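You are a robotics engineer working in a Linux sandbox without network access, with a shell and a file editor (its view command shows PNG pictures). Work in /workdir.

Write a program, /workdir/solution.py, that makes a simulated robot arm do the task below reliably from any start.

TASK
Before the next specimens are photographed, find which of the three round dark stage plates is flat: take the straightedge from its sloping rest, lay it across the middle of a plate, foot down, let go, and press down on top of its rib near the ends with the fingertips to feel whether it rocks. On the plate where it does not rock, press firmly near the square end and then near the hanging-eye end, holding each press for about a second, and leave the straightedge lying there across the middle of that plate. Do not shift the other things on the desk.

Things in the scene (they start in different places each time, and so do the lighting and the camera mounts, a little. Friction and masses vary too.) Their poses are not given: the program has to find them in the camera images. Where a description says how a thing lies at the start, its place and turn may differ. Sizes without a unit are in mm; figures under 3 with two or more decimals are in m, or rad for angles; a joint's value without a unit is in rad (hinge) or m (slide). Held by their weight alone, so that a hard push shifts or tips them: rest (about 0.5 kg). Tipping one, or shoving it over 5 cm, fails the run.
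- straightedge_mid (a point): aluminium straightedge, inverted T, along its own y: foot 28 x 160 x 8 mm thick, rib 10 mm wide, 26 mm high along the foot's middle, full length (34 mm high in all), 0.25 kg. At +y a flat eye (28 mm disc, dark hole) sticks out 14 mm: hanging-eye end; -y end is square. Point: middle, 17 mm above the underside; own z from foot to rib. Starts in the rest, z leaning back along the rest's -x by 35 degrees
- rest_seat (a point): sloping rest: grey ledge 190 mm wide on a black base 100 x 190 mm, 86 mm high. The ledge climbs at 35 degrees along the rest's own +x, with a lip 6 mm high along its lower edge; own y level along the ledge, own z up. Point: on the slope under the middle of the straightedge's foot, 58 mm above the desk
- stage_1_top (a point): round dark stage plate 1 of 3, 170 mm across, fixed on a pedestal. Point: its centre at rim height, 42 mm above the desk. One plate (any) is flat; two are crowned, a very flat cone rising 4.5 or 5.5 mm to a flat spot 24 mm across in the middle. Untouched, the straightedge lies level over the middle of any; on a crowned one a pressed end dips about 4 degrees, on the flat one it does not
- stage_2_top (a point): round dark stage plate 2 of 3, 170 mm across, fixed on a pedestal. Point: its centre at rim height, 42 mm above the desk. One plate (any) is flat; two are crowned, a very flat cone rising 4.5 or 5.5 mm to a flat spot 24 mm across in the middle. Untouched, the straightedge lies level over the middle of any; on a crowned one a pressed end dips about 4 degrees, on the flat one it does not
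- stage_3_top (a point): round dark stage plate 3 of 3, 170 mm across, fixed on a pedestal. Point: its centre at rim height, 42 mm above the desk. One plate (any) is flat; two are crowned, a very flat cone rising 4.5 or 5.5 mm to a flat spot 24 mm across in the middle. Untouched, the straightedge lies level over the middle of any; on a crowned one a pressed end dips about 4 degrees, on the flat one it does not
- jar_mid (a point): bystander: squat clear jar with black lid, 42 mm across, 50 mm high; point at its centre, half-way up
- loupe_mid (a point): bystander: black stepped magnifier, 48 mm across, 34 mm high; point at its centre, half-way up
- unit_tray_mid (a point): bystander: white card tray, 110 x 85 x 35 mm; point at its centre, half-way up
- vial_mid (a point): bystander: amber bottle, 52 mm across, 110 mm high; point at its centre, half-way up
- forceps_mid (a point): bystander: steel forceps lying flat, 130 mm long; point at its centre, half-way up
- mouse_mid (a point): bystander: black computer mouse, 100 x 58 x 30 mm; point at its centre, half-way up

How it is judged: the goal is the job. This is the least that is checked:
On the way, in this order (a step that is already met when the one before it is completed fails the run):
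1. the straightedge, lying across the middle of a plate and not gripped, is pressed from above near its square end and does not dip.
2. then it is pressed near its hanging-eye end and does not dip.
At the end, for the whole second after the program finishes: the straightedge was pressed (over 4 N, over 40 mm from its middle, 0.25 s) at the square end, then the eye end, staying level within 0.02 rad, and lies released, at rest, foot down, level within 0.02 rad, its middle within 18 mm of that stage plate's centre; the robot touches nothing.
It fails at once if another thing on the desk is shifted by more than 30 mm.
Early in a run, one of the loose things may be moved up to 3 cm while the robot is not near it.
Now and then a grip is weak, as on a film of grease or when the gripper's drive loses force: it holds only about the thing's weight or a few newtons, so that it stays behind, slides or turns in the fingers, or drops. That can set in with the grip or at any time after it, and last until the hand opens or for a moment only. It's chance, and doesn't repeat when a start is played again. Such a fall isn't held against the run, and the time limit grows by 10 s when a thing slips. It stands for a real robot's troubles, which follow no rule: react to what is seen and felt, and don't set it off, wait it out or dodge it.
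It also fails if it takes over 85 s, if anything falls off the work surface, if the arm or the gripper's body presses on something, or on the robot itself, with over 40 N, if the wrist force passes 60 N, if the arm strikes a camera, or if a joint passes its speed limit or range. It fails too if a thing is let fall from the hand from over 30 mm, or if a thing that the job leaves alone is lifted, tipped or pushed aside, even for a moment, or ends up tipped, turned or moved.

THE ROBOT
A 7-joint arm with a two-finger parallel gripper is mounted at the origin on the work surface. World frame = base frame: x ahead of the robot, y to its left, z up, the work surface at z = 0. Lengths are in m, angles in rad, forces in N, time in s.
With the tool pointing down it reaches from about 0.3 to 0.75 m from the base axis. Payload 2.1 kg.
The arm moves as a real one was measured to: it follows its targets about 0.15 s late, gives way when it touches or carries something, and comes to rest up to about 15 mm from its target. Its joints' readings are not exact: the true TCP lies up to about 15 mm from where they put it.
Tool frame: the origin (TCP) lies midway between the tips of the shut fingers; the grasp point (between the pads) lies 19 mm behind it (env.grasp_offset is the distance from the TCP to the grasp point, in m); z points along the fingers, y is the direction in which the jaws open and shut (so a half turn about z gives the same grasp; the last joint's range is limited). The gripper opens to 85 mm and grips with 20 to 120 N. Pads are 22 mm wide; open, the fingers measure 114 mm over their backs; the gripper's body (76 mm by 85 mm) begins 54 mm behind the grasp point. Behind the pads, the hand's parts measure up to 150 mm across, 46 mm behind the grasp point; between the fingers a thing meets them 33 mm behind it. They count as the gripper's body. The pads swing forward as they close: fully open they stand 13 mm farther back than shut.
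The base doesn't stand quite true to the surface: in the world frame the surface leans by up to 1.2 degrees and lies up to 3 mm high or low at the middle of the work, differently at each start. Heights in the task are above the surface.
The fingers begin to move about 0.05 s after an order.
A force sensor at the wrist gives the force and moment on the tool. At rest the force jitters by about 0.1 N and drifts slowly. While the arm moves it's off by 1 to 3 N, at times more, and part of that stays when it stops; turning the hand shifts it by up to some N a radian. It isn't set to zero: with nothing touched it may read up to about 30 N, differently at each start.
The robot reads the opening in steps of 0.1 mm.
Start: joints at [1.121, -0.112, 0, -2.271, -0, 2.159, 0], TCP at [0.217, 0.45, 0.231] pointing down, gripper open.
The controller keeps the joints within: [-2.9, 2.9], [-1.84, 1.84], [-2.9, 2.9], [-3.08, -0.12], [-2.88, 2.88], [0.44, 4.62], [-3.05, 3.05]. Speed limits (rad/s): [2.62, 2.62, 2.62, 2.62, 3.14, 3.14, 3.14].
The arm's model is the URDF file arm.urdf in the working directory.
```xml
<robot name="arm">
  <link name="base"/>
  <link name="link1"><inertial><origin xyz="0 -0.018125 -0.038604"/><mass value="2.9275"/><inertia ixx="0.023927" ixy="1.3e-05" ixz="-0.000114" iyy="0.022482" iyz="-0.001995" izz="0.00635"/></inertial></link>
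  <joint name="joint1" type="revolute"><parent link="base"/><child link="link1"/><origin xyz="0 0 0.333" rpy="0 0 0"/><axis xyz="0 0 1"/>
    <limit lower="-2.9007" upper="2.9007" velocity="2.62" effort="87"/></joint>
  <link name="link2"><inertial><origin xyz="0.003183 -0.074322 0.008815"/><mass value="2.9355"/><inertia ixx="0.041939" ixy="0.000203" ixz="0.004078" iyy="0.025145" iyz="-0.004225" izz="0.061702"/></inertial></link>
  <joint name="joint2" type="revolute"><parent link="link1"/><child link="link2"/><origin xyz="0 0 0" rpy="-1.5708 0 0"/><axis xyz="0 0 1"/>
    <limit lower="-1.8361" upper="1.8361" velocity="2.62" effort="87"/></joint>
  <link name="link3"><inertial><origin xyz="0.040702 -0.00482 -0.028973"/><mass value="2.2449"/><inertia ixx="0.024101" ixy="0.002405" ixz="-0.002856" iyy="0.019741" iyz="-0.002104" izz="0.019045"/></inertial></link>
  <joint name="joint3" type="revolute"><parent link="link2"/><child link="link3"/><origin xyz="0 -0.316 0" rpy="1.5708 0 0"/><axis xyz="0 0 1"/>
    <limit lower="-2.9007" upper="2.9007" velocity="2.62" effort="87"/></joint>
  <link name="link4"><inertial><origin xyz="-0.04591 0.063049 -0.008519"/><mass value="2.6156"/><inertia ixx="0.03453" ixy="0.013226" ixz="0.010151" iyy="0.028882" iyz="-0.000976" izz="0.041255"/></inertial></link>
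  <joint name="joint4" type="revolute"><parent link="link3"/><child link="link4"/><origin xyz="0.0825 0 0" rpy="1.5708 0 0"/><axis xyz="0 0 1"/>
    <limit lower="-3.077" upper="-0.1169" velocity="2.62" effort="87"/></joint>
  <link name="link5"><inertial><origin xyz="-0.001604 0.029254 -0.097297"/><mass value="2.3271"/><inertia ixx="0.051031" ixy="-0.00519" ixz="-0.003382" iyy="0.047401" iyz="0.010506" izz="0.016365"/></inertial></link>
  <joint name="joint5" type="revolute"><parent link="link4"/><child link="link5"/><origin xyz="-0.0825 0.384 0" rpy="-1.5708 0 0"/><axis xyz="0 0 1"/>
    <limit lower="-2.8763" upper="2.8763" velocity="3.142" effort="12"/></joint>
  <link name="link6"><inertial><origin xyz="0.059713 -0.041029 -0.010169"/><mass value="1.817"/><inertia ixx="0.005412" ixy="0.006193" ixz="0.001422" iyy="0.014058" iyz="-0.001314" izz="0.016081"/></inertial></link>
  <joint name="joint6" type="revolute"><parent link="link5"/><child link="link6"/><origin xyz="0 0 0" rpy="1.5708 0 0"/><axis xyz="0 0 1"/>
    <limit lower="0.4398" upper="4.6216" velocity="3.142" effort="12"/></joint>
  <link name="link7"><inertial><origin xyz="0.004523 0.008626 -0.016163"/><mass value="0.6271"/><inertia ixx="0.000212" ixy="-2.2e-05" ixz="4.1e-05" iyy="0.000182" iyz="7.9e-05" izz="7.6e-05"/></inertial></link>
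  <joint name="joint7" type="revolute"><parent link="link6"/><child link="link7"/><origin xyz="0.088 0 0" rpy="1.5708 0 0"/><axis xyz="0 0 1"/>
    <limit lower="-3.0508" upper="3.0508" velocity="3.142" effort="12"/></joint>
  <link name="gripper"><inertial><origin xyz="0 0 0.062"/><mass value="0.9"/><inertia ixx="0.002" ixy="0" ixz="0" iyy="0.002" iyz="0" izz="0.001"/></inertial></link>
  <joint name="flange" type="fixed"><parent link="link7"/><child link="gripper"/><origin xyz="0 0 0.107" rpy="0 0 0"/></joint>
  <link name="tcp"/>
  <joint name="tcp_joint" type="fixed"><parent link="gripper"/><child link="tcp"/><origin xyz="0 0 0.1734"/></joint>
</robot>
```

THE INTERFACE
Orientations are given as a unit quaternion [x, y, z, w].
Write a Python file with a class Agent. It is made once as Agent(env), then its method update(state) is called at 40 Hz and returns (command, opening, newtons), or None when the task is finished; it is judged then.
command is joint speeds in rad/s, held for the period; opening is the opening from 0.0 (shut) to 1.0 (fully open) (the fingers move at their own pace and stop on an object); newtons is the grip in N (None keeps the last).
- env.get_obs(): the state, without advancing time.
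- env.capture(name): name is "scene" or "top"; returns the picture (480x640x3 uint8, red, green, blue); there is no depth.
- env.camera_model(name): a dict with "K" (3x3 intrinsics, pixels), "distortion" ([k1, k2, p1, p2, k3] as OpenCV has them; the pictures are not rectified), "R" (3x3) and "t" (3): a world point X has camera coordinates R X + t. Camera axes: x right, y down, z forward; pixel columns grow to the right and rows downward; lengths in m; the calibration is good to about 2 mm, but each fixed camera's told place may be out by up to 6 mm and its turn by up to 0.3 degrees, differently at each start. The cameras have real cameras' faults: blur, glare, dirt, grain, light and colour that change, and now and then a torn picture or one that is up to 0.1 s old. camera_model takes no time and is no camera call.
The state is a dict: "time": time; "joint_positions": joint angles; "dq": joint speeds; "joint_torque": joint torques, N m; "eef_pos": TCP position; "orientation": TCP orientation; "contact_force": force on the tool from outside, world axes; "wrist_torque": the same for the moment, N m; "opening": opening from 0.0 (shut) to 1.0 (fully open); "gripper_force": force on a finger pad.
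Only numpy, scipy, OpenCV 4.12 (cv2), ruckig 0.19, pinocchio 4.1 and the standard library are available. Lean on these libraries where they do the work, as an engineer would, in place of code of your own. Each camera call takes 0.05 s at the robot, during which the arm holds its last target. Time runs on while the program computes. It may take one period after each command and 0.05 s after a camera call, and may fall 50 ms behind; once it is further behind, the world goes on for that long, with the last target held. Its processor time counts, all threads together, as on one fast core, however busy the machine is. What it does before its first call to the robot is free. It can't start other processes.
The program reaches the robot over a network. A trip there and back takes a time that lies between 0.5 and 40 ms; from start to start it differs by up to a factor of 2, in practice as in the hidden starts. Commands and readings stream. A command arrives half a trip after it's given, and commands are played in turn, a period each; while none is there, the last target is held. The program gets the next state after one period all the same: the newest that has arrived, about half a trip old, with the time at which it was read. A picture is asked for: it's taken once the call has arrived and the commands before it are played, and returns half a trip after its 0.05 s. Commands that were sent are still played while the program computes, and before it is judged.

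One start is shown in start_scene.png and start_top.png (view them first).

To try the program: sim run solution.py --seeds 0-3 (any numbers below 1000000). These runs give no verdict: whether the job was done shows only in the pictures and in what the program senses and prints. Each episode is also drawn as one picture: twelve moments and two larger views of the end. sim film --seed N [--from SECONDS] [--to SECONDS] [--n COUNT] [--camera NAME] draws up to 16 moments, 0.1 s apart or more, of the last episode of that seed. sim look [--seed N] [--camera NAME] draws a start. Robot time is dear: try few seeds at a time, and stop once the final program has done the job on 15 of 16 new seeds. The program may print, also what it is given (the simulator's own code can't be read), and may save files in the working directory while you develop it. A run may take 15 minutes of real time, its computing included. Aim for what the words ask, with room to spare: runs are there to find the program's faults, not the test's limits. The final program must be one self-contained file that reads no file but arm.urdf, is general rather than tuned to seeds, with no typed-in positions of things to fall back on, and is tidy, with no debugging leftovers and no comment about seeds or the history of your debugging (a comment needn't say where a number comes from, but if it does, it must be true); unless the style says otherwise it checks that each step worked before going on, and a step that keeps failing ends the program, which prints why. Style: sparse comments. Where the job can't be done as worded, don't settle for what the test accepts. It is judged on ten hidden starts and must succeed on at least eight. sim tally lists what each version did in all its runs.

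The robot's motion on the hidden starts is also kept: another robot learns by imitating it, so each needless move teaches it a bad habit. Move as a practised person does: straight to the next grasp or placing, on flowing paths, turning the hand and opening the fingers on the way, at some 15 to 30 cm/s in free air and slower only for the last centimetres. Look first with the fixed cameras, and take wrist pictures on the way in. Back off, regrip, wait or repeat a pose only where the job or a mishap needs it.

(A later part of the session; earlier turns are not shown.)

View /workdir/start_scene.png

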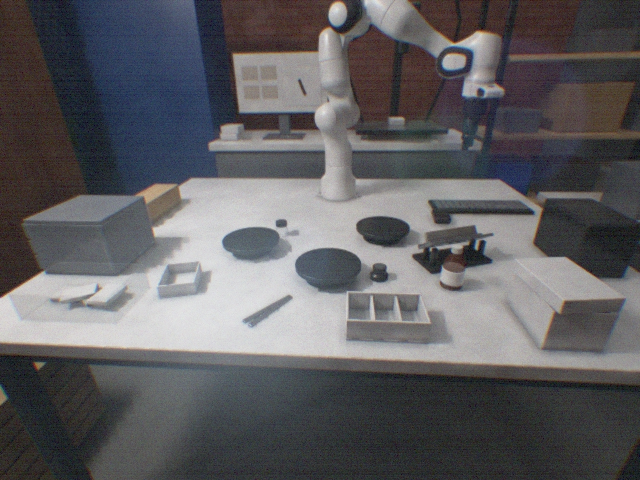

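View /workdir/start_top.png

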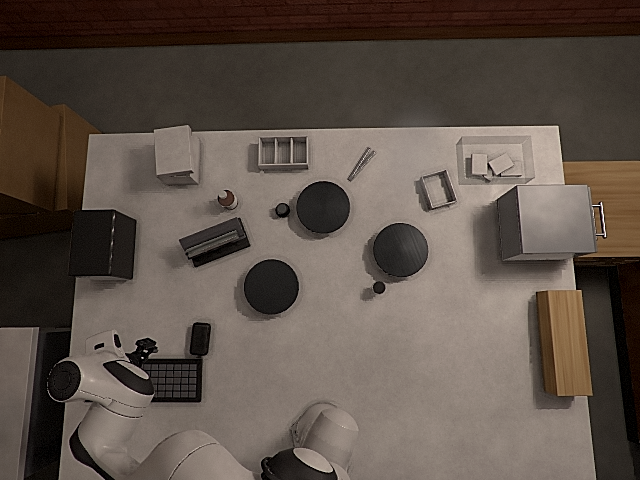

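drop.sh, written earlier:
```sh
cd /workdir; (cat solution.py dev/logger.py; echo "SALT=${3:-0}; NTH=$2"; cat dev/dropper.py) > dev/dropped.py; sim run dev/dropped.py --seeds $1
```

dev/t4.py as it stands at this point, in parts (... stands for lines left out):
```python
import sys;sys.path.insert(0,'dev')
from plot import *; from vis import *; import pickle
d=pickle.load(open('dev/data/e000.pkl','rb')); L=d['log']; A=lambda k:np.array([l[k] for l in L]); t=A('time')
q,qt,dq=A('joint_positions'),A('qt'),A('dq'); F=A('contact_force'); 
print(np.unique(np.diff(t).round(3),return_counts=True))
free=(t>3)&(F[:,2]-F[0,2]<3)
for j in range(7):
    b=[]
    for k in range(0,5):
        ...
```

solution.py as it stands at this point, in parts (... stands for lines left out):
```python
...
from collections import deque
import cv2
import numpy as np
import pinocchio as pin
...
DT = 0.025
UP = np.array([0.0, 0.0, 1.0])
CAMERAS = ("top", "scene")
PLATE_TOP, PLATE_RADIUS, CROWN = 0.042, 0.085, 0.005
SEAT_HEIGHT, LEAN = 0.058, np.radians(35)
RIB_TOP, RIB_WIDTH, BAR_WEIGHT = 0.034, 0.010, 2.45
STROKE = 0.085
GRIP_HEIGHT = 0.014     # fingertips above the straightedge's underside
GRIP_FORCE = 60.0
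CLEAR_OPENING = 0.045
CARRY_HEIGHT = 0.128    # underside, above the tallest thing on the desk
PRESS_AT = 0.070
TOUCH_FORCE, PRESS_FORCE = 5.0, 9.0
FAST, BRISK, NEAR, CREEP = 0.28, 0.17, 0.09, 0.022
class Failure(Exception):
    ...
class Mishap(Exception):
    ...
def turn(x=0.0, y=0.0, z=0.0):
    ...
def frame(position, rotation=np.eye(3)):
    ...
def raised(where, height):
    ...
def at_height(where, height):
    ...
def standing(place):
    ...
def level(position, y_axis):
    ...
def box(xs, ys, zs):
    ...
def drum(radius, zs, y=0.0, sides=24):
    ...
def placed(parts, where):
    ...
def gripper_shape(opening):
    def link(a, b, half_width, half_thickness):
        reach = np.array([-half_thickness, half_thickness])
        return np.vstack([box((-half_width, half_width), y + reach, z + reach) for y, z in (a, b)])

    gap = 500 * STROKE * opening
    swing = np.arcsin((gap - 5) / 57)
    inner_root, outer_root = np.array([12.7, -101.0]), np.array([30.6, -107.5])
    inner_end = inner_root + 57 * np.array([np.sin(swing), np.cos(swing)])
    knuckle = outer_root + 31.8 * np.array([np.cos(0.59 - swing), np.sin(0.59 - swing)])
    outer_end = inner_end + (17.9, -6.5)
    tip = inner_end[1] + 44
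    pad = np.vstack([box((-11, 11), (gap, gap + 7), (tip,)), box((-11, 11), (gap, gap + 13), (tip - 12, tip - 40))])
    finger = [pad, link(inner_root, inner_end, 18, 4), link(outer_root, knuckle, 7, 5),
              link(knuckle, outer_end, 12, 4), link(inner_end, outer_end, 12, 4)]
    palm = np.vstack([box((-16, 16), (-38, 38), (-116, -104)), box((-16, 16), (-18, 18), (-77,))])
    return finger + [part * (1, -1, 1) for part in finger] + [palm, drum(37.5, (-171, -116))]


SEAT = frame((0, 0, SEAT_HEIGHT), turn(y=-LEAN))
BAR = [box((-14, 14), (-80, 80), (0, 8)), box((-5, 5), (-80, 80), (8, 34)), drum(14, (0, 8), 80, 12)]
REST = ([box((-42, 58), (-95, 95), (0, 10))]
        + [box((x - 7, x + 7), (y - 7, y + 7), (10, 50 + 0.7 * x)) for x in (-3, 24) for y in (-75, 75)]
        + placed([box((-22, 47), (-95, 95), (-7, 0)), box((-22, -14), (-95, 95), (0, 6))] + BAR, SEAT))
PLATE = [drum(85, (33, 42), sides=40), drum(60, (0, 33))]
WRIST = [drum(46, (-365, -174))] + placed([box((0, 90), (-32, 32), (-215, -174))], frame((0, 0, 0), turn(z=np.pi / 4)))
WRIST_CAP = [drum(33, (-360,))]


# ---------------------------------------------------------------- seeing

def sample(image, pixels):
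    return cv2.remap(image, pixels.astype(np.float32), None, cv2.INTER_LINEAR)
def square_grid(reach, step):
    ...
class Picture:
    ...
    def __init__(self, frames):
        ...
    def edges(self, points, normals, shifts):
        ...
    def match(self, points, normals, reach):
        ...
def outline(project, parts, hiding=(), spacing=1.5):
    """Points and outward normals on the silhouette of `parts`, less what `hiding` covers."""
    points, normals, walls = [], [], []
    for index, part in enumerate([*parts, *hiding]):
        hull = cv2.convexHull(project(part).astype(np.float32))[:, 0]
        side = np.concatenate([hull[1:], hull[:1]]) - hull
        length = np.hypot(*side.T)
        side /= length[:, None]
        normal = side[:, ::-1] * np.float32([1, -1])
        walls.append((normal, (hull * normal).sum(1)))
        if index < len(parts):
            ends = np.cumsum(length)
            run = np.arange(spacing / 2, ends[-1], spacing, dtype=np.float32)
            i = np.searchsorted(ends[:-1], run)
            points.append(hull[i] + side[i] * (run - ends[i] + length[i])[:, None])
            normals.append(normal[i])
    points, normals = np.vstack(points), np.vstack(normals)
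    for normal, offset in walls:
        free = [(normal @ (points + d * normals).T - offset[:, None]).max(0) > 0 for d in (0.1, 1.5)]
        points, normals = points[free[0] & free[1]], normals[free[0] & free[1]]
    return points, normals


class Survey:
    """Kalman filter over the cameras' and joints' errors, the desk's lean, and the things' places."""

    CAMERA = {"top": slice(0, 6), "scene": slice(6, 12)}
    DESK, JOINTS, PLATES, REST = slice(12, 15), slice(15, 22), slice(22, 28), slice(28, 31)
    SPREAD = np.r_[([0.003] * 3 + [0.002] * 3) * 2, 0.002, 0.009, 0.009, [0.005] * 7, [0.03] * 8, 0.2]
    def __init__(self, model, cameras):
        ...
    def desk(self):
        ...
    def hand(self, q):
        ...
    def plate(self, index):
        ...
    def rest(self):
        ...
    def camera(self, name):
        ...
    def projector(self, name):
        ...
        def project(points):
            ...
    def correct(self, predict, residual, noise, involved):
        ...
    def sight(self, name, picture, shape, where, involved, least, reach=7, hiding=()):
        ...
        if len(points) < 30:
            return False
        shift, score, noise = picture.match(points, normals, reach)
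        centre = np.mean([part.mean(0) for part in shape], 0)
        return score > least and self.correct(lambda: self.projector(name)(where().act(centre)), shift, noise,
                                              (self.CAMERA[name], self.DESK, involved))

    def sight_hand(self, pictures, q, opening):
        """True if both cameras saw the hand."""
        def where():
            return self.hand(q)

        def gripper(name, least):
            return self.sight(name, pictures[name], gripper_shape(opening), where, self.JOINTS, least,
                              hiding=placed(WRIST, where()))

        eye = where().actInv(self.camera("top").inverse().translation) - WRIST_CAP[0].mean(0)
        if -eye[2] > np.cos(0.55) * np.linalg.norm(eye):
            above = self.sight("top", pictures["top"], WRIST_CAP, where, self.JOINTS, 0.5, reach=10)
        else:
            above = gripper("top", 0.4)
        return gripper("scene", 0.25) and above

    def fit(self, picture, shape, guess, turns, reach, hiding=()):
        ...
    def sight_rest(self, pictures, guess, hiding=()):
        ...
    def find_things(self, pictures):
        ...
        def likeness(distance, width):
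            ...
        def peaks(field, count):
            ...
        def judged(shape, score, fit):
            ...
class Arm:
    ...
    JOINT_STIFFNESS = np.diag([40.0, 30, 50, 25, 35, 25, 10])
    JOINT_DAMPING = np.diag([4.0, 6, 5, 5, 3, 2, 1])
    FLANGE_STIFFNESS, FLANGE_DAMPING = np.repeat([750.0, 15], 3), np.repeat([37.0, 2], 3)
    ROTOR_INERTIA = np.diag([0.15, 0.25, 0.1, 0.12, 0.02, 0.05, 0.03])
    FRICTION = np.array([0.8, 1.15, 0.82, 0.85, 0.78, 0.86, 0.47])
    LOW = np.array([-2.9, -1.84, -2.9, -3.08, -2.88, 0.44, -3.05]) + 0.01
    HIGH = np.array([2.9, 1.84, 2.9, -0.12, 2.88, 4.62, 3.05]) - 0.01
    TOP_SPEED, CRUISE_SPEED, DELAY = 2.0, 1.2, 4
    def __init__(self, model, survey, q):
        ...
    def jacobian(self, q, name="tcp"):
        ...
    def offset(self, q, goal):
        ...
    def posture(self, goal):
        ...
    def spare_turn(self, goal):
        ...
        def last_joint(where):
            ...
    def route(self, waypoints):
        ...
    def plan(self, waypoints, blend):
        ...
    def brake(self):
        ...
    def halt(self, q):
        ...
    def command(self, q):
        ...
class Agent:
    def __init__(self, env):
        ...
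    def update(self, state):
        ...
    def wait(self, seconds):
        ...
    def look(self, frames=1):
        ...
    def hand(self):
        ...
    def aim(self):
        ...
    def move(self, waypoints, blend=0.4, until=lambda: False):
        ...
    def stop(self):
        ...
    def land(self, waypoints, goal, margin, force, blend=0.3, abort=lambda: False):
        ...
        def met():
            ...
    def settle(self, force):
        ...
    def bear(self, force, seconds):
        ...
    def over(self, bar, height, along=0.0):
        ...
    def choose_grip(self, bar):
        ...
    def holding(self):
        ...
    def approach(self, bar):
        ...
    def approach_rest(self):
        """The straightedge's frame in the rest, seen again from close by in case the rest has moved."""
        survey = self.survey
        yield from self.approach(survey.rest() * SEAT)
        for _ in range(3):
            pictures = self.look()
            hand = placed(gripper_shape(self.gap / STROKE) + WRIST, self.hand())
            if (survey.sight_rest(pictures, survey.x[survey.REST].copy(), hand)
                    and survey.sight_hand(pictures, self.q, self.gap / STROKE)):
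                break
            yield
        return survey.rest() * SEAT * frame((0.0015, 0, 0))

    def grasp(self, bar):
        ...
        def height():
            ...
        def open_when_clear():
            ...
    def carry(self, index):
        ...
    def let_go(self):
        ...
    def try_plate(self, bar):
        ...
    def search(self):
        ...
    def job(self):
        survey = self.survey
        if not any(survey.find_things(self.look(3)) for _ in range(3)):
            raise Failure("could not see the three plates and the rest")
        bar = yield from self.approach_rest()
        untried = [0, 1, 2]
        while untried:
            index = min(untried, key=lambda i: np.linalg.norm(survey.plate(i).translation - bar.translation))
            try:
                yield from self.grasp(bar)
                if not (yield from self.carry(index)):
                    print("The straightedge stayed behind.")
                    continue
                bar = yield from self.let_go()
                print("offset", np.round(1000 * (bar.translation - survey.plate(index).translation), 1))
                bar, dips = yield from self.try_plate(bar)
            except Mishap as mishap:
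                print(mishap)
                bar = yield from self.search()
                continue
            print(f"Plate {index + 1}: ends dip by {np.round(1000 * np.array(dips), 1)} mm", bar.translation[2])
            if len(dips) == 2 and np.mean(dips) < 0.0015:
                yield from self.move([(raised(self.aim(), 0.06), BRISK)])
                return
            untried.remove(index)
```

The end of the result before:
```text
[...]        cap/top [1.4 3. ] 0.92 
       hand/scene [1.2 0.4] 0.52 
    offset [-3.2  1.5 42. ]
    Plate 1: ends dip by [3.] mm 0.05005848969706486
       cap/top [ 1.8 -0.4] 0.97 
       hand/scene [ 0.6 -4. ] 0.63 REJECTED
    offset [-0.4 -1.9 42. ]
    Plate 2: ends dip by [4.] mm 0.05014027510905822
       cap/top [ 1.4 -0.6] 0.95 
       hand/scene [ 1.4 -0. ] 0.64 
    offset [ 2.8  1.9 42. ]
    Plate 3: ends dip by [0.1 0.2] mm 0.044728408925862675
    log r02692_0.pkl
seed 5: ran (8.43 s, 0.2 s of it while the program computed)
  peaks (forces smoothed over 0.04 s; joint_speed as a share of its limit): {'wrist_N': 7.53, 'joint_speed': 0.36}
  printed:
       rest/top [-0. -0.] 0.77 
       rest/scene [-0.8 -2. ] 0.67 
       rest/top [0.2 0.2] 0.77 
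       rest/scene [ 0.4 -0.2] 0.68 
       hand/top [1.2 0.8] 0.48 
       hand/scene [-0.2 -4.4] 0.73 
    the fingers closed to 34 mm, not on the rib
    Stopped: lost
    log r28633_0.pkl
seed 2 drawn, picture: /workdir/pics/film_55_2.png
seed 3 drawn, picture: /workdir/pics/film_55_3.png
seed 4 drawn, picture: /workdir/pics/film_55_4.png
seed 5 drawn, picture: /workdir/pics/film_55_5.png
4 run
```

```bash
cd /workdir; cat > dev/hv.py <<'E'
import sys;sys.path.insert(0,'.')
from solution import *; import pickle,glob
m=pin.buildModelFromUrdf('arm.urdf')
def views(fs):
    for f in fs:
        d=pickle.load(open(f,'rb')); s=Survey(m,d['cams'])
        for p in d['pics']:
            if p['tag'] in('','job') and p['st']['time']<.1: continue
            if abs(p['st']['dq']).max()>.05 or p['st']['eef_pos'][2]>.17: continue
            s=Survey(m,d['cams']); s.x=p['x'].copy(); h=s.hand(p['st']['joint_positions'])
            if p['n']=='top' and h.rotation[2,2]<-.95: continue
            yield f[-12:-4],p,s,h
if __name__=='__main__':
  o=[]
  for f,p,s,h in list(views(sys.argv[1:]))[:32]:
    P,N=outline(s.projector(p['n']),placed(gripper_shape(p['st']['opening']),h),placed(WRIST,h),1); sh,sc,_=Picture([p['im']]).match(P,N,7); P=P+sh; u,v=P.mean(0).astype(int)
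    im=cv2.copyMakeBorder(p['im'],99,99,99,99,0)[v+99-42:v+99+42,u+99-25:u+99+25,::-1]; im=(im/np.percentile(im,98))**.6*240
    im=cv2.resize(im,None,fx=5,fy=5,interpolation=cv2.INTER_CUBIC).clip(0,255).astype('u1')
    for x in P: cv2.circle(im,tuple(((x-[u-25,v-42]+.5)*5).astype(int).tolist()),1,(0,0,255),-1)
    cv2.putText(im,f'{f} {sh.round(1)} {sc:.2f}',(2,12),0,.42,(0,255,0)); o.append(im)
  o+=[o[0]*0]*(-len(o)%8)
  cv2.imwrite('dev/z.png',np.vstack([np.hstack(o[i:i+8]) for i in range(0,len(o),8)]))
E
python3 dev/hv.py dev/data/r*.pkl
```

View /workdir/dev/z.png

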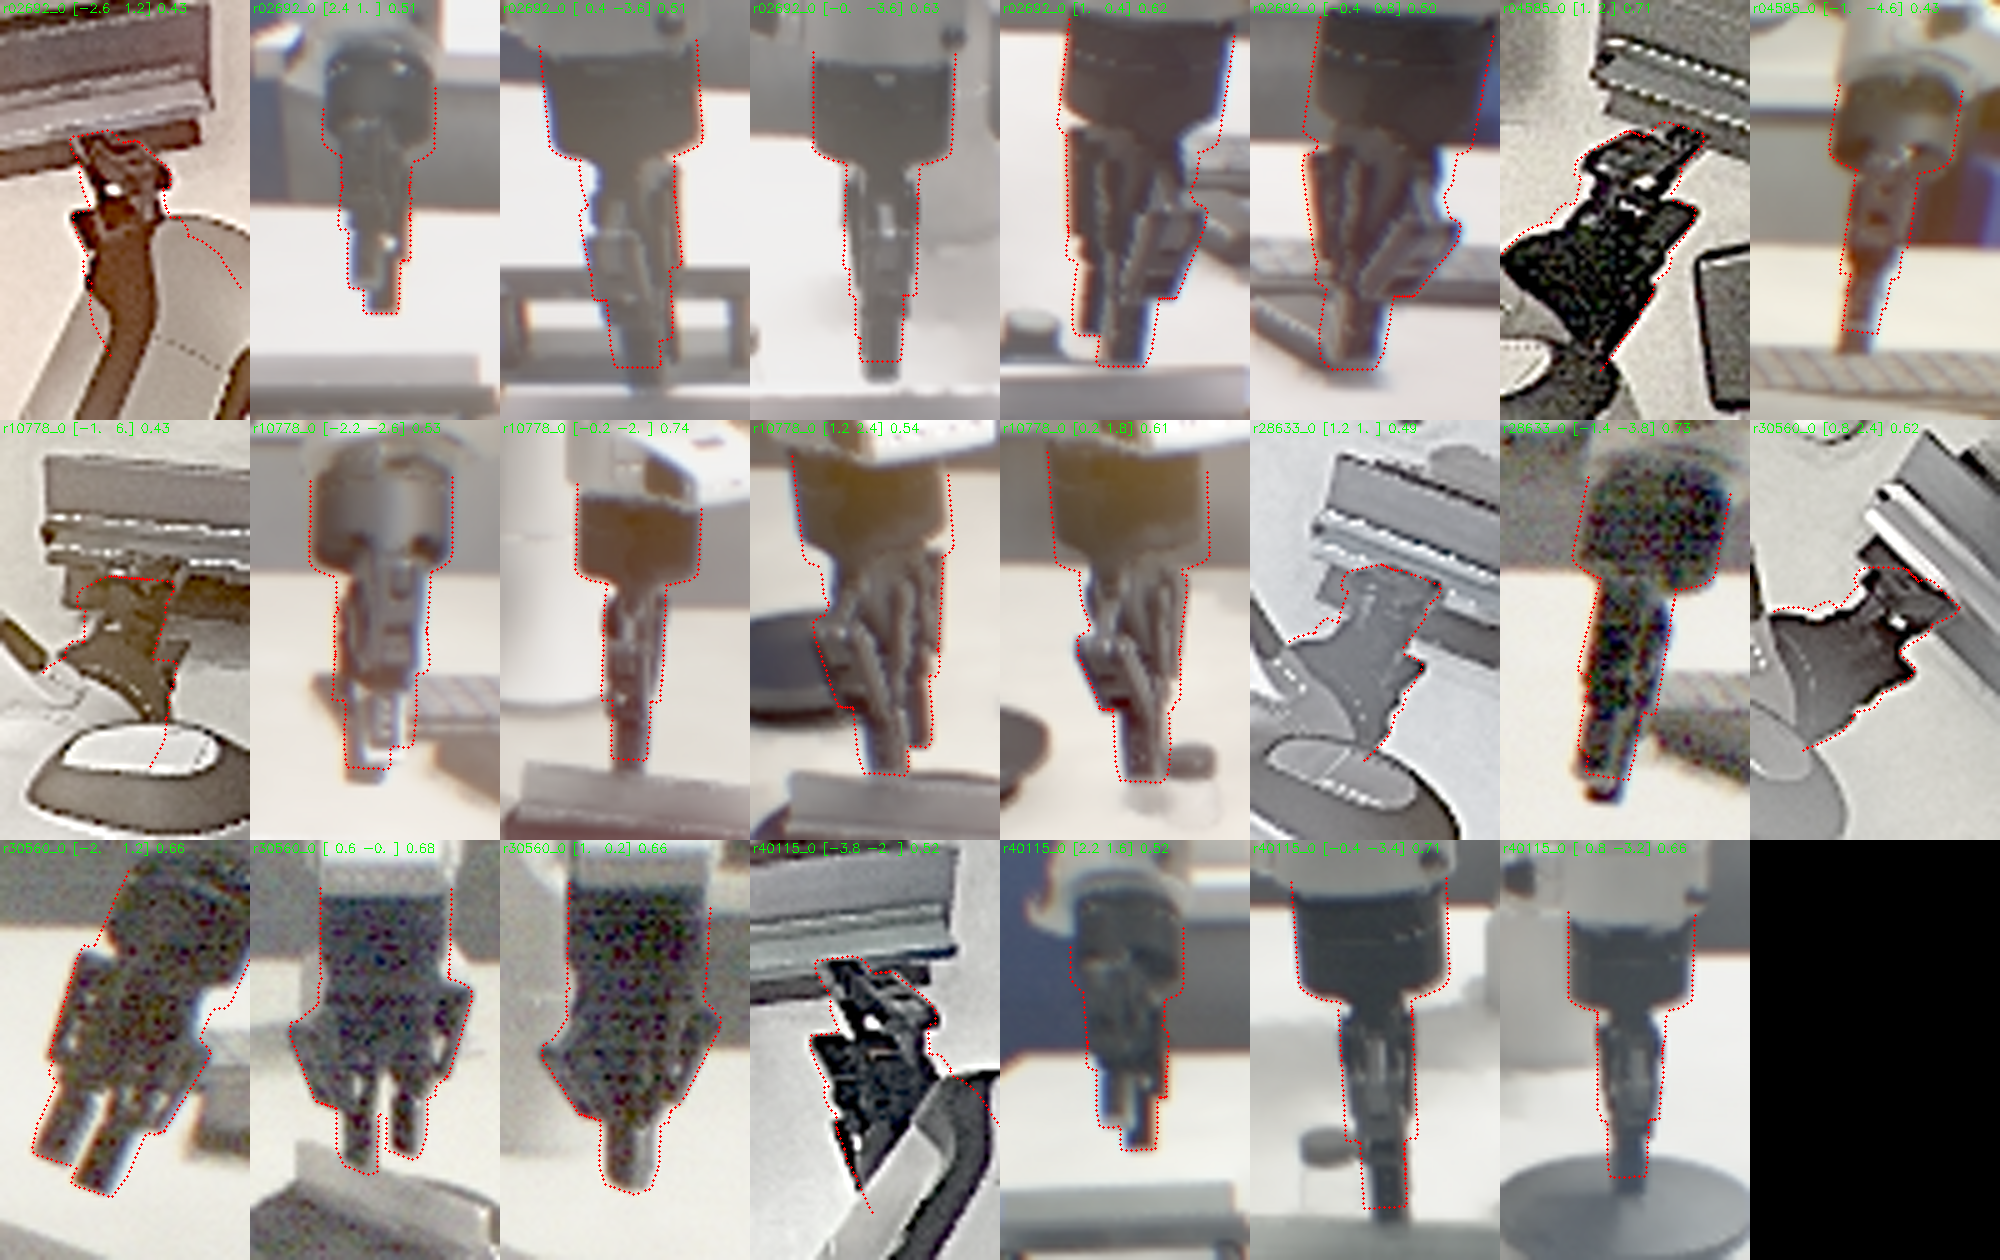

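```bash
cd /workdir; cat > dev/t13.py <<'E'
import sys;sys.path[:0]=['.','dev']
from hv import *
np.set_printoptions(suppress=True,linewidth=200,precision=2)
def shape(opening,p):
    def link(a, b, w, t):
        r = np.array([-t, t]); return np.vstack([box((-w, w), y + r, z + r) for y, z in (a, b)])
    gap=42.5*opening; swing=np.arcsin((gap-5)/57)
    ir,orr=np.array([12.7,-101.]),np.array([p['oy'],p['oz']])
    ie=ir+57*np.array([np.sin(swing),np.cos(swing)]); kn=orr+p['kl']*np.array([np.cos(p['ka']/50-swing),np.sin(p['ka']/50-swing)]); oe=ie+(p['ey'],p['ez']); tip=ie[1]+44
    pad=np.vstack([box((-p['pw'],p['pw']),(gap,gap+p['pt']),(tip,)),box((-p['pw'],p['pw']),(gap,gap+p['pr']),(tip-p['p1'],tip-40))])
    f=[pad,link(ir,ie+(0,p['iz']),p['iw'],p['it']),link(orr,kn,p['dw'],p['dt']),link(kn,oe,p['cw'],p['ct']),link(ie,oe,p['fw'],p['ft'])]
    palm=np.vstack([box((-p['aw'],p['aw']),(-p['ah'],p['ah']),(-130,p['az'])),box((-p['aw'],p['aw']),(-18,18),(p['ab'],))])
    return f+[x*(1,-1,1) for x in f]+[palm,np.vstack([drum(p['r'],(-171,p['zb'])),drum(p['r2'],(p['z2'],))])]
p=dict(oy=30.6,oz=-107.5,kl=32,ka=29.5,ey=18,ez=-6.5,pw=11,pt=7,pr=13,p1=12,iz=0,iw=18,it=4,dw=7,dt=5,cw=12,ct=4,fw=12,ft=4,aw=15,ah=38,az=-104,ab=-77,r=37.5,zb=-129,r2=25,z2=-122)
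V=[(s.projector(x['n']),h,x['st']['opening'],Picture([x['im']]),placed(WRIST,h)) for f,x,s,h in views(sorted(glob.glob('dev/data/r*.pkl')))]
d=pickle.load(open('dev/data/e000.pkl','rb')); s=Survey(m,d['cams'])
for i,n in((1,'top'),(1,'scene'),(2,'scene'),(3,'scene'),(5,'scene'),(6,'scene'),(8,'scene')):
    x=d['pics'][i]; h=s.hand(x['st']['joint_positions']); V.append((s.projector(n),h,x['st']['opening'],Picture(x[n]),placed(WRIST,h)))
def out(v,p): return outline(v[0],placed(shape(v[2],p),v[1]),v[4],1.)
g=square_grid(.6,.3)
for it in range(6):
    S=[v[3].match(*out(v,p),7)[0] for v in V]
    def tot(p):
        r=[]
        for v,s in zip(V,S):
            P,N=out(v,p); r.append(v[3].edges(P,N,s+g).mean(1).max())
        return np.mean(r)
    b=tot(p); st=2 if it<3 else 1
    for k in p:
        for dd in(st,-st):
            q={**p,k:p[k]+dd}
            if q[k]*p[k]<=0 and k!='iz' or (k in('it','dt','ct','ft') and q[k]<2): continue
            t=tot(q)
            if t>b+.0003: p,b=q,t; break
    print(round(b,3),p,flush=True)
print(np.array(S).T)
o=[]
for f in sorted(glob.glob('dev/data/r*.pkl')):
    d=pickle.load(open(f,'rb')); T=[x for x in d['pics'] if x['n']=='top']
    for x in T[0],T[3]:
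        s=Survey(m,d['cams']); h=s.hand(x['st']['joint_positions']); P,N=outline(s.projector('top'),placed(WRIST_CAP,h)); sh,sc,_=Picture([x['im']]).match(P,N,10); P=P+sh; u,v=P.mean(0).astype(int)
        im=cv2.copyMakeBorder(x['im'],99,99,99,99,0)[v+99-32:v+99+32,u+99-32:u+99+32,::-1]; im=cv2.resize(im,None,fx=5,fy=5,interpolation=cv2.INTER_CUBIC)
        for y in P: cv2.circle(im,tuple(((y-[u-32,v-32]+.5)*5).astype(int).tolist()),1,(0,0,255),-1)
        cv2.putText(im,f'{sh.round(1)} {sc:.2f}',(2,12),0,.42,(0,255,0)); o.append(im)
cv2.imwrite('dev/z.png',np.vstack([np.hstack(o[i:i+6]) for i in range(0,12,6)]))
E
time OMP_NUM_THREADS=1 python3 dev/t13.py
```

View /workdir/dev/z.png

```text
0.701 {'oy': 28.6, 'oz': -105.5, 'kl': 32, 'ka': 29.5, 'ey': 18, 'ez': -4.5, 'pw': 9, 'pt': 7, 'pr': 11, 'p1': 14, 'iz': -2, 'iw': 16, 'it': 2, 'dw': 5, 'dt': 5, 'cw': 12, 'ct': 4, 'fw': 12, 'ft': 4, 'aw': 13, 'ah': 36, 'az': -104, 'ab': -75, 'r': 35.5, 'zb': -127, 'r2': 25, 'z2': -120}
0.71 {'oy': 28.6, 'oz': -105.5, 'kl': 32, 'ka': 29.5, 'ey': 18, 'ez': -4.5, 'pw': 9, 'pt': 7, 'pr': 11, 'p1': 14, 'iz': -4, 'iw': 14, 'it': 4, 'dw': 5, 'dt': 5, 'cw': 12, 'ct': 4, 'fw': 12, 'ft': 4, 'aw': 11, 'ah': 36, 'az': -102, 'ab': -73, 'r': 35.5, 'zb': -127, 'r2': 25, 'z2': -120}
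0.714 {'oy': 28.6, 'oz': -103.5, 'kl': 32, 'ka': 29.5, 'ey': 18, 'ez': -4.5, 'pw': 9, 'pt': 7, 'pr': 11, 'p1': 14, 'iz': -6, 'iw': 14, 'it': 6, 'dw': 5, 'dt': 5, 'cw': 12, 'ct': 4, 'fw': 10, 'ft': 4, 'aw': 11, 'ah': 36, 'az': -100, 'ab': -73, 'r': 35.5, 'zb': -127, 'r2': 25, 'z2': -120}
0.716 {'oy': 28.6, 'oz': -103.5, 'kl': 32, 'ka': 29.5, 'ey': 17, 'ez': -4.5, 'pw': 9, 'pt': 7, 'pr': 10, 'p1': 14, 'iz': -6, 'iw': 14, 'it': 6, 'dw': 5, 'dt': 5, 'cw': 12, 'ct': 4, 'fw': 10, 'ft': 4, 'aw': 11, 'ah': 36, 'az': -100, 'ab': -73, 'r': 35.5, 'zb': -127, 'r2': 25, 'z2': -120}
0.717 {'oy': 28.6, 'oz': -103.5, 'kl': 32, 'ka': 29.5, 'ey': 17, 'ez': -4.5, 'pw': 9, 'pt': 7, 'pr': 10, 'p1': 14, 'iz': -6, 'iw': 14, 'it': 6, 'dw': 5, 'dt': 5, 'cw': 12, 'ct': 4, 'fw': 10, 'ft': 4, 'aw': 11, 'ah': 36, 'az': -100, 'ab': -73, 'r': 35.5, 'zb': -127, 'r2': 25, 'z2': -120}
0.717 {'oy': 28.6, 'oz': -103.5, 'kl': 32, 'ka': 29.5, 'ey': 17, 'ez': -4.5, 'pw': 9, 'pt': 7, 'pr': 10, 'p1': 14, 'iz': -6, 'iw': 14, 'it': 6, 'dw': 5, 'dt': 5, 'cw': 12, 'ct': 4, 'fw': 10, 'ft': 4, 'aw': 11, 'ah': 36, 'az': -100, 'ab': -73, 'r': 35.5, 'zb': -127, 'r2': 25, 'z2': -120}
[[-2.8  2.4  1.2 -0.2  1.   0.2  1.8 -2.6  2.  -2.6 -0.4  0.8 -0.2  2.2 -2.2  1.4 -2.2  0.4  0.6 -3.6  2.2  0.4  0.8 -5.8  1.2  2.   1.8 -0.  -0.2 -1.4]
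 [ 1.4  0.8  0.2 -0.  -0.  -0.2  2.  -0.2  1.2  0.2  0.6  2.4  1.8  0.8  1.   2.8  0.8 -0.4 -0.4 -1.4  1.6 -0.  -0.2  0.4  2.   2.   1.2  2.2  2.   0.8]]

real	0m14.885s
user	0m14.697s
sys	0m0.148s
```

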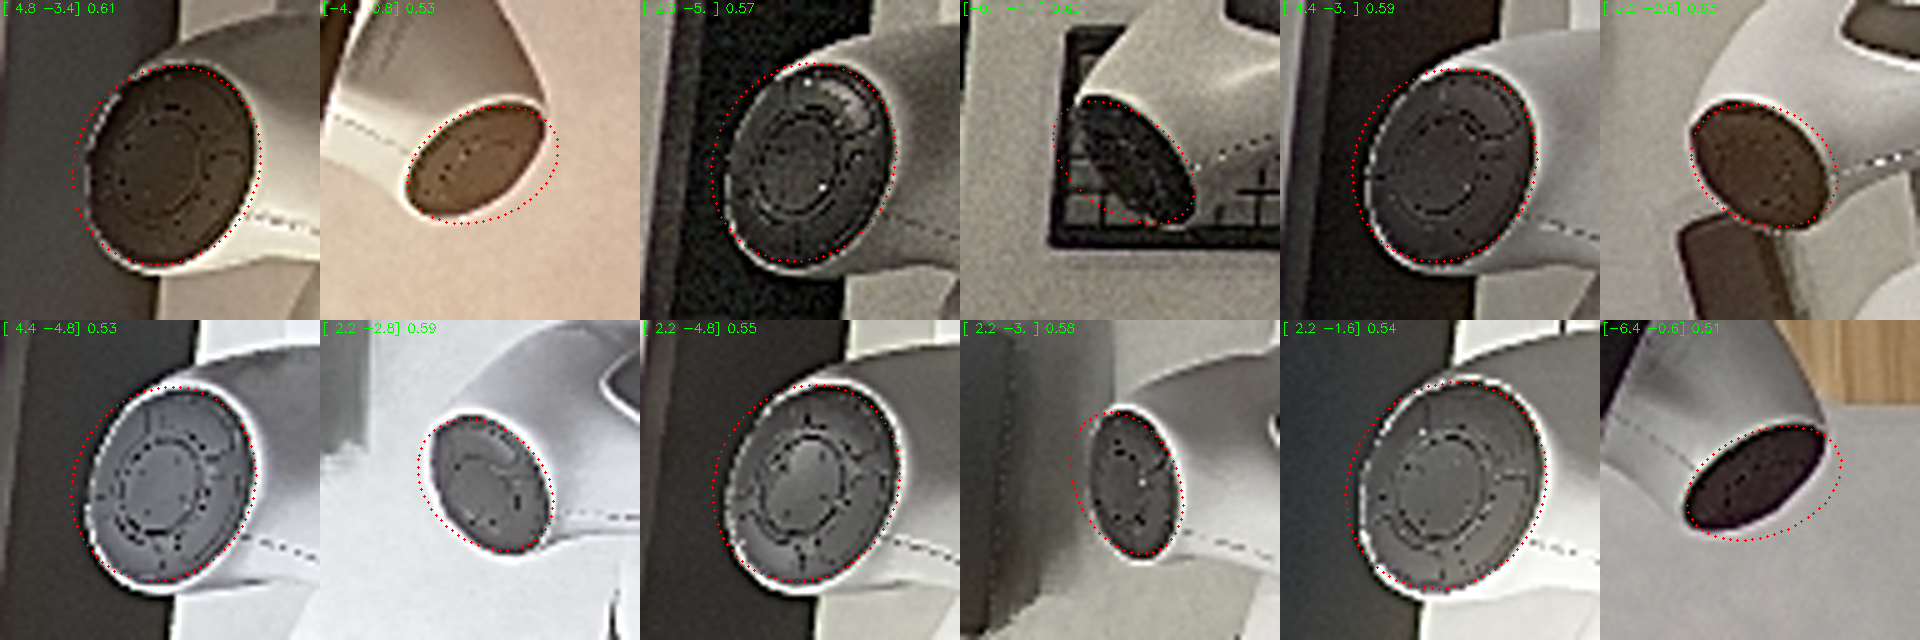

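```bash
cd /workdir; python3 - <<'E'
s=open('solution.py').read()
def rep(a,b):
    global s
    assert a in s,a; s=s.replace(a,b)
def cut(a,b,new):
    global s
    i=s.index(a); j=s.index(b,i) if b else len(s); s=s[:i]+new+s[j:]
cut('    inner_root, outer_root','\n\nSEAT =','''    inner_root, outer_root = np.array([12.7, -101.0]), np.array([28.6, -103.5])
    joint = inner_root + 57 * np.array([np.sin(swing), np.cos(swing)])
    knuckle = outer_root + 32 * np.array([np.cos(0.59 - swing), np.sin(0.59 - swing)])
    heel, tip = joint + (17, -4.5), joint[1] + 44
    pad = np.vstack([box((-9, 9), (gap, gap + 7), (tip,)), box((-9, 9), (gap, gap + 10), (tip - 14, tip - 40))])
    finger = [pad, link(inner_root, joint - (0, 6), 14, 6), link(outer_root, knuckle, 5, 5),
              link(knuckle, heel, 12, 4), link(joint, heel, 10, 4)]
    palm = np.vstack([box((-11, 11), (-36, 36), (-130, -100)), box((-11, 11), (-18, 18), (-73,))])
    body = np.vstack([drum(35.5, (-171, -127)), drum(25, (-120,))])
    return finger + [part * (1, -1, 1) for part in finger] + [palm, body]
''')
open('solution.py','w').write(s)
E
cat > dev/t14.py <<'E'
import sys;sys.path[:0]=['.','dev']
from hv import *
V=[]
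for f in sorted(glob.glob('dev/data/r*.pkl')):
    d=pickle.load(open(f,'rb')); s=Survey(m,d['cams'])
    for x in [x for x in d['pics'] if x['n']=='top'][2:]:
        q=x['st']['joint_positions'].copy(); q[6]=0
        if abs(x['st']['dq']).max()<.05: V.append((s.projector('top'),s.hand(q),Picture([x['im']])))
def sc(t,r,e,z): return np.array([v[2].match(*outline(v[0],placed([drum(r,(0,),sides=32)*(e,1,1)],v[1]*frame((0,0,z),turn(y=t)))),9)[1] for v in V])
p=[0,33,1,-.36]
for it in range(4):
    for k,st in enumerate((.06,.5,.015)):
        c=[]
        for j in range(-3,4): q=list(p); q[k]+=j*st/(1+it//2); c.append((sc(*q).mean(),q))
        b,p=max(c)
    print(b,p)
print(sc(*p).round(2))
E
python3 dev/t14.py
```

```text
0.8962391 [-0.18, 33.0, 1.0, -0.36]
0.8962391 [-0.18, 33.0, 1.0, -0.36]
0.90581393 [-0.21, 33.25, 1.0, -0.36]
0.90581393 [-0.21, 33.25, 1.0, -0.36]
[0.94 0.94 0.98 0.98 0.99 0.98 0.79 0.85 0.97 0.97 0.97 0.97 0.89 0.92
 0.94 0.97 0.97 0.7  0.91 0.93 0.92 0.93 0.93 0.76 0.87 0.81 0.58 0.81
 0.98 0.98 0.95]
```

```bash
cd /workdir; python3 - <<'E'
s=open('solution.py').read()
def rep(a,b):
    global s
    assert a in s,a; s=s.replace(a,b)
def cut(a,b,new):
    global s
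    i=s.index(a); j=s.index(b,i) if b else len(s); s=s[:i]+new+s[j:]
rep('WRIST_CAP = [drum(33, (-360,))]','WRIST_CAP = placed([drum(33.2, (0,))], frame((0, 0, -0.36), turn(y=-0.21)))  # in the hand\'s frame at joint 7 = 0')
cut('    def sight_hand','    def fit(','''    def sight_cap(self, pictures, q):
        return self.sight("top", pictures["top"], WRIST_CAP, lambda: self.hand(np.r_[q[:6], 0]), self.JOINTS, 0.5, 10)

    def sight_hand(self, pictures, q, opening):
        """True if both cameras saw the hand."""
        def gripper(name, least, reach):
            return self.sight(name, pictures[name], gripper_shape(opening), lambda: self.hand(q), self.JOINTS,
                              least, reach, placed(WRIST, self.hand(q)))

        above = self.sight_cap(pictures, q)
        ahead = gripper("scene", 0.35, 7)
        if self.hand(q).rotation[2, 2] > -0.95:
            above = gripper("top", 0.4, 3 if above else 7) or above
        return above and ahead

''')
open('solution.py','w').write(s)
E
cat > dev/ba.py <<'E'
import sys;sys.path[:0]=['.','dev']
from hv import *; from scipy.optimize import least_squares; import scipy.linalg as sl
np.set_printoptions(suppress=True,linewidth=220,precision=1)
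runs=[]
for f in sorted(glob.glob('dev/data/r*.pkl')):
    d=pickle.load(open(f,'rb')); s=Survey(m,d['cams']); pics=d['pics']; M=[]
    P={n:Picture([p['im'] for p in pics[:6] if p['n']==n]) for n in CAMERAS}; s.find_things(P)
    def meas(kind,n,pic,shape,where,least,reach=7,hid=(),s=s,M=M):
        pr=s.projector(n); pts,N=outline(pr,placed(shape,where(s)),hid)
        if len(pts)<30: return
        sh,sc,cov=pic.match(pts,N,reach); c=np.mean([x.mean(0) for x in shape],0)
        if sc>least: M.append((kind,n,where,c,pr(where(s).act(c))+sh,np.linalg.inv(np.linalg.cholesky(cov))))
    for n in CAMERAS:
        for i in range(3): meas('plate',n,P[n],PLATE,lambda s,i=i:s.plate(i),.35,3)
    q=pics[0]['st']['joint_positions']; meas('cap','top',P['top'],WRIST_CAP,lambda s,q=q:s.hand(np.r_[q[:6],0]),.5,10)
    seen=0
    for k in range(6,len(pics)-1):
        a,b=pics[k],pics[k+1]
        if a['n']!='top' or b['n']!='scene' or a['st']['time']!=b['st']['time'] or a['st']['eef_pos'][2]>.15 or abs(a['st']['dq']).max()>.08: continue
        q=a['st']['joint_positions']; P={'top':Picture([a['im']]),'scene':Picture([b['im']])}; op=a['st']['opening']; h=s.hand(q); G=gripper_shape(op); tilted=h.rotation[2,2]>-.95
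        if tilted and op>.4 and not seen:
            hid=placed(G+WRIST,h); s.sight_rest(P,s.x[s.REST].copy(),hid); seen=1
            for n in CAMERAS: meas('rest',n,P[n],REST,lambda s:s.rest(),.3,3,hid)
        s.sight_hand(P,q,op)
        meas('cap','top',P['top'],WRIST_CAP,lambda s,q=q:s.hand(np.r_[q[:6],0]),.5,6)
        for n in CAMERAS[1-int(tilted):]: meas('hand',n,P[n],G,lambda s,q=q:s.hand(q),.4,4,placed(WRIST,h))
    L=d['log']; T=[]; st=[i for i in range(1,len(L)) if 'bear' in L[i-1]['tag'] and 'bear' not in L[i]['tag'] and L[i-1]['tag'].startswith(('test','try_plate')) and L[i-1]['opening']<.02]
    z=lambda i:s.hand(L[i-1]['joint_positions']).translation
    depth=None
    for a,b in zip(st,st[1:]):
        dc=min(np.linalg.norm((z(a)-s.plate(i).translation)[:2]) for i in range(3))
        if dc<.025 and .05<np.linalg.norm(z(a)-z(b))<.09:
            T.append((L[a-1]['joint_positions'],.076+.005*(z(a)[2]-z(b)[2]>.0018)))
            if depth is None and not any('search' in l['tag'] for l in L[:a]):
                j=max(i for i in range(a) if L[i]['gripper_force']>20); g=min(i for i in range(a) if L[i]['gripper_force']>20)
                depth=(L[g+2]['joint_positions'],.034-(z(a)[2]-z(j)[2]))
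    runs.append((f[-12:-4],s,M,T,depth,s.x.copy()))
names='capx capy capz handz platez restx restz'.split()
def res(r,x,g,det=False):
    _,s,M,T,depth,x0=r; s.x=x; pr={n:s.projector(n) for n in CAMERAS}; o=[]; D=[]
    for kind,n,where,c,uv,W in M:
        off={'cap':g[:3],'hand':[0,0,g[3]],'plate':[0,0,g[4]*(n=='scene')],'rest':[g[5],0,g[6]*(n=='scene')]}[kind]
        e=uv-pr[n](where(s).act(c+np.array(off)/1000)); o+=list(W@e); D.append((kind+n[0],e))
    for q,h in T: e=s.hand(q).translation[2]-h; o.append(e/.0007); D.append(('touch',np.array([e*1e3,0])))
    if depth: e=(s.rest()*SEAT).actInv(s.hand(depth[0]).translation)[2]-depth[1]; o.append(e/.001); D.append(('depth',np.array([e*1e3,0])))
    if det: return D
    mu=np.r_[np.zeros(22),x0[22:]]; sp=s.SPREAD.copy(); sp[-1]=.005
    return np.r_[o,(x-mu)/sp]
g=np.zeros(7); X=[r[5].copy() for r in runs]
for it in range(5):
    H=np.eye(7)/100; b=-g/100; B=[]
    for r,x in zip(runs,X):
        e=res(r,x.copy(),g); w=1/np.sqrt(np.maximum(1,abs(e)/2))
        A=np.array([(res(r,x+1e-5*v,g)-e)/1e-5 for v in np.eye(31)]).T*w[:,None]; G=np.array([(res(r,x.copy(),g+.01*v)-e)/.01 for v in np.eye(7)]).T*w[:,None]; e=e*w
        Ap=np.linalg.pinv(A); Gp=G-A@Ap@G; H+=Gp.T@Gp; b-=Gp.T@e; B.append((Ap,G,e))
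    dg=np.linalg.solve(H,b); g+=dg
    for x,(Ap,G,e) in zip(X,B): x-=Ap@(e+G@dg)
print(dict(zip(names,g.round(1).tolist())),np.sqrt(np.diag(np.linalg.inv(H))))
A={}
for r,x in zip(runs,X):
    print(r[0],x[:22]*1e3)
    for k,e in res(r,x,g,True): A.setdefault(k,[]).append(e)
for k,v in A.items(): print(k,len(v),np.mean(v,0).round(2).tolist(),np.std(v,0).round(2).tolist(),np.abs(v).max(0))
print('rms',np.sqrt((np.array(X)[:,:22]**2).mean(0))*1e3)
E
OMP_NUM_THREADS=1 python3 dev/ba.py
```

```text
{'capx': 0.4, 'capy': 4.3, 'capz': 6.8, 'handz': -1.2, 'platez': -3.1, 'restx': 1.3, 'restz': 0.5} [0.8 0.5 1.1 1.  1.1 1.6 1.2]
r02692_0 [-0.2  2.6  5.5 -0.8 -1.   1.3  1.8 -5.5  1.1  2.3 -0.5  0.8  3.  -1.9  3.6  0.6  5.9  3.1 -7.1  7.1 -2.7  0.1]
r04585_0 [ 0.4 -1.8 -3.4  0.   1.6  1.1 -0.7 -2.4  3.3  0.7 -1.3 -1.9  0.3 12.1 -3.4 -0.1  4.2  1.1 -5.4  0.9 -2.9 -0. ]
r10778_0 [  2.6  -0.3  -0.5  -0.1   1.8   0.6   0.4   0.5   4.3  -1.2  -1.   -1.8  -3.2  -3.2 -13.5   2.6   2.8   3.2  -7.2  -1.7 -10.2   0. ]
r28633_0 [ 0.2  1.3  3.3 -0.3  0.1  1.  -1.7 -1.4 -2.2  1.2 -1.9 -0.6  0.9 13.7  8.8 -0.7  3.8 -1.7 -5.8  0.8 -4.2 -0. ]
r30560_0 [-0.8 -1.5 -0.3 -0.6  0.4  0.5 -0.5 -4.9 -0.5  1.9 -0.4 -0.8  1.6 10.2  0.2 -0.7  7.6  2.6 -6.3  0.7 -8.7 -0.1]
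r40115_0 [-2.6  3.2  4.5 -0.2 -1.4  1.1 -1.6  2.7 -1.2 -1.3 -1.7 -0.9  0.7  0.5  8.9  3.3  3.3  4.6 -8.6  6.2 -4.4  0. ]
platet 18 [-0.01, 0.01] [0.13, 0.08] [0.4 0.1]
plates 18 [-0.02, 0.01] [0.15, 0.19] [0.5 0.4]
capt 22 [-0.01, -0.0] [0.18, 0.14] [0.3 0.4]
restt 6 [-0.02, 0.04] [0.14, 0.08] [0.3 0.2]
rests 6 [-0.04, 0.02] [0.14, 0.17] [0.3 0.3]
handt 6 [0.08, -0.09] [0.22, 0.27] [0.5 0.5]
hands 17 [-0.0, -0.04] [0.21, 0.21] [0.4 0.4]
touch 7 [0.12, 0.0] [0.4, 0.0] [0.8 0. ]
depth 4 [-0.22, 0.0] [1.52, 0.0] [2.8 0. ]
rms [1.6 2.  3.5 0.4 1.2 1.  1.3 3.4 2.5 1.5 1.3 1.3 1.9 8.7 7.8 1.8 4.9 2.9 6.8 4.  6.2 0.1]
```

```bash
cd /workdir; cat > dev/t15.py <<'E'
import sys;sys.path[:0]=['.','dev']
from hv import *
V=[]
for f in sorted(glob.glob('dev/data/g*.pkl'))[::2]:
    d=pickle.load(open(f,'rb')); s=Survey(m,{n:d[n+'_cam'] for n in CAMERAS}); P={n:Picture(d[n]) for n in CAMERAS}; s.find_things(P)
    V+=[(s.projector('scene'),s.plate(i),P['scene']) for i in range(3)]
sh=lambda p:[drum(p['r'],(p['t'],42),sides=40),drum(p['r1'],(0,p['h1'])),drum(p['r2'],(0,33))]
p=dict(r=85,t=33,r1=60,h1=8,r2=50)
def tot(p,ret=0):
    r=[v[2].match(*outline(v[0],placed(sh(p),v[1])),1) for v in V]; return np.mean([x[ret^1] for x in r],0)
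b=tot(p)
for it in range(6):
    for k in p:
        for dd in np.array([1,-1])*(1 if k=='r' else 2 if it<4 else 1):
            q={**p,k:p[k]+dd}; t=tot(q)
            if t>b: p,b=q,t;break
    print(b,p,tot(p,1))
E
python3 dev/t15.py
```

```text
0.7040338 {'r': np.int64(84), 't': np.int64(31), 'r1': 60, 'h1': np.int64(10), 'r2': 50} [ 0.02777778 -0.075     ]
0.70811796 {'r': np.int64(83), 't': np.int64(31), 'r1': 60, 'h1': np.int64(10), 'r2': 50} [ 0.01666667 -0.09444444]
0.70811796 {'r': np.int64(83), 't': np.int64(31), 'r1': 60, 'h1': np.int64(10), 'r2': 50} [ 0.01666667 -0.09444444]
0.70811796 {'r': np.int64(83), 't': np.int64(31), 'r1': 60, 'h1': np.int64(10), 'r2': 50} [ 0.01666667 -0.09444444]
0.70811796 {'r': np.int64(83), 't': np.int64(31), 'r1': 60, 'h1': np.int64(10), 'r2': 50} [ 0.01666667 -0.09444444]
0.70811796 {'r': np.int64(83), 't': np.int64(31), 'r1': 60, 'h1': np.int64(10), 'r2': 50} [ 0.01666667 -0.09444444]
```

```bash
cd /workdir; sed -i 's/^PLATE = .*/PLATE = [drum(84, (31, 42), sides=40), drum(60, (0, 10)), drum(50, (0, 31))]/; s/frame((0, 0, -0.36), turn(y=-0.21))/frame((0, 0.004, -0.353), turn(y=-0.21))/' solution.py
python3 - <<'E'
s=open('/workdir/solution.py').read()
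s=s.replace('''        if not any(survey.find_things(self.look(3)) for _ in range(3)):
            raise Failure("could not see the three plates and the rest")
''','''        for _ in range(3):
            self.before = self.look(3)
            if survey.find_things(self.before):
                break
        else:
            raise Failure("could not see the three plates and the rest")
        survey.sight_cap(self.before, self.q)
''').replace('[0.005] * 7','[0.006] * 7')
open('/workdir/solution.py','w').write(s)
E
OMP_NUM_THREADS=1 python3 dev/ba.py | head -1; bash dev/drop.sh 5-12 "[1,2]" | grep -v "rest/\|drawn"
```

```text
{'capx': 0.3, 'capy': 0.0, 'capz': -0.2, 'handz': -1.7, 'platez': -2.1, 'restx': 1.2, 'restz': 1.0} [0.8 0.5 1.1 1.  1.1 1.6 1.2]
seed 5: ran (9.53 s, 0.2 s of it while the program computed)
  peaks (forces smoothed over 0.04 s; joint_speed as a share of its limit): {'wrist_N': 3.85, 'joint_speed': 0.43}
  printed:
       cap/top [ 3.2 -2.2] 0.76 
       cap/top [-0.8 -0. ] 0.90 
       hand/scene [-0.8  0.4] 0.84 
       hand/top [0.2 0.2] 0.60 
    DROP 5.67 0.35 [0.613 0.176 0.141]
    the straightedge slipped out of the fingers
    Stopped: lost
    log r28633_1.pkl
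seed 6: ran (9.69 s, 0.23 s of it while the program computed)
  peaks (forces smoothed over 0.04 s; joint_speed as a share of its limit): {'wrist_N': 3.38, 'joint_speed': 0.43}
  printed:
       cap/top [2.8 1.6] 0.95 
       cap/top [ 0.4 -0. ] 0.85 
       hand/scene [-1.2  1.2] 0.54 
       hand/top [-0.  -0.4] 0.67 
    DROP 5.68 0.45 [0.566 0.292 0.142]
    the straightedge slipped out of the fingers
    Stopped: lost
    log r76888_0.pkl
seed 7: ran (12.07 s, 0.23 s of it while the program computed)
  peaks (forces smoothed over 0.04 s; joint_speed as a share of its limit): {'wrist_N': 3.73, 'joint_speed': 0.43}
  printed:
       cap/top [2.2 2.6] 0.91 
       cap/top [-1.2 -0.6] 0.99 
       hand/scene [ 1.  -0.4] 0.62 
       hand/top [-3. -1.] 0.28 REJECTED
    DROP 7.79 0.43 [ 0.595 -0.309  0.143]
    the straightedge slipped out of the fingers
    Stopped: lost
    log r51032_0.pkl
seed 8: ran (10.27 s, 0.24 s of it while the program computed)
  peaks (forces smoothed over 0.04 s; joint_speed as a share of its limit): {'wrist_N': 8.17, 'joint_speed': 0.42}
  printed:
       cap/top [ 2.2 -0.6] 0.96 
       cap/top [ 0.2 -2.6] 0.81 
       hand/scene [-3.   1.4] 0.61 REJECTED
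       hand/top [3.  2.6] 0.77 REJECTED
       cap/top [-0.  -0.4] 0.80 
       hand/scene [-3.   1.4] 0.60 REJECTED
       hand/top [3. 3.] 0.77 REJECTED
       cap/top [-0.  -0.2] 0.80 
       hand/scene [-3.2  1.4] 0.60 REJECTED
       hand/top [3.2 2.8] 0.77 REJECTED
    DROP 6.38 0.26 [0.47  0.181 0.138]
    the straightedge slipped out of the fingers
    Stopped: lost
    log r74409_0.pkl
seed 9: ran (10.1 s, 0.2 s of it while the program computed)
  peaks (forces smoothed over 0.04 s; joint_speed as a share of its limit): {'wrist_N': 4.43, 'joint_speed': 0.44}
  printed:
       cap/top [ 0.6 -2.4] 0.71 
       cap/top [-1.4  0.6] 0.88 
       hand/scene [-1. -1.] 0.70 
       hand/top [ 0.4 -0.4] 0.71 
    DROP 6.1 0.53 [0.504 0.111 0.138]
    the straightedge slipped out of the fingers
    Stopped: lost
    log r23696_0.pkl
seed 10: ran (26.42 s, 0.21 s of it while the program computed)
  peaks (forces smoothed over 0.04 s; joint_speed as a share of its limit): {'wrist_N': 10.36, 'joint_speed': 0.45}
  printed:
       cap/top [0.2 0.4] 0.87 
       cap/top [-2.6 -1.4] 0.87 
       hand/scene [-0.6  0.6] 0.76 
       hand/top [2.4 3.2] 0.75 REJECTED
    DROP 7.82 0.59 [ 0.583 -0.252  0.096]
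       cap/top [1.  1.4] 0.98 
       hand/scene [0.8 0.2] 0.75 
    offset [-2.1  1.7 42. ]
    Plate 2: ends dip by [4.2] mm 0.052179493144275696
       cap/top [ 0.4 -0. ] 0.96 
       hand/scene [-0.  -0.2] 0.82 
    offset [ 1.  -0.2 42. ]
    Plate 3: ends dip by [ 0.2 -0.1] mm 0.04618636623687605
    log r99906_0.pkl
seed 11: ran (13.27 s, 0.21 s of it while the program computed)
  peaks (forces smoothed over 0.04 s; joint_speed as a share of its limit): {'wrist_N': 4.56, 'joint_speed': 0.44}
  printed:
       cap/top [3.2 2. ] 0.80 
       cap/top [-0.4  0.4] 0.60 
       hand/scene [ 0.4 -1. ] 0.74 
       hand/top [-0.4  0.4] 0.42 
    DROP 9.02 0.58 [ 0.52  -0.238  0.128]
    the straightedge slipped out of the fingers
    Stopped: lost
    log r61244_0.pkl
seed 12: ran (18.69 s, 0.22 s of it while the program computed)
  peaks (forces smoothed over 0.04 s; joint_speed as a share of its limit): {'wrist_N': 9.63, 'joint_speed': 0.39}
  printed:
       cap/top [1.6 0.2] 0.93 
       cap/top [-2.6 -0.2] 0.97 
       hand/scene [1.4 0.4] 0.74 
       hand/top [ 0.4 -0.6] 0.32 REJECTED
       cap/top [0.2 0.4] 0.94 
       hand/scene [ 1.2 -0.8] 0.78 
    offset [ 0.1  1.7 42. ]
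    Plate 1: ends dip by [ 0.3 -0.1] mm 0.04692258694525733
    log r82853_0.pkl
8 run
```

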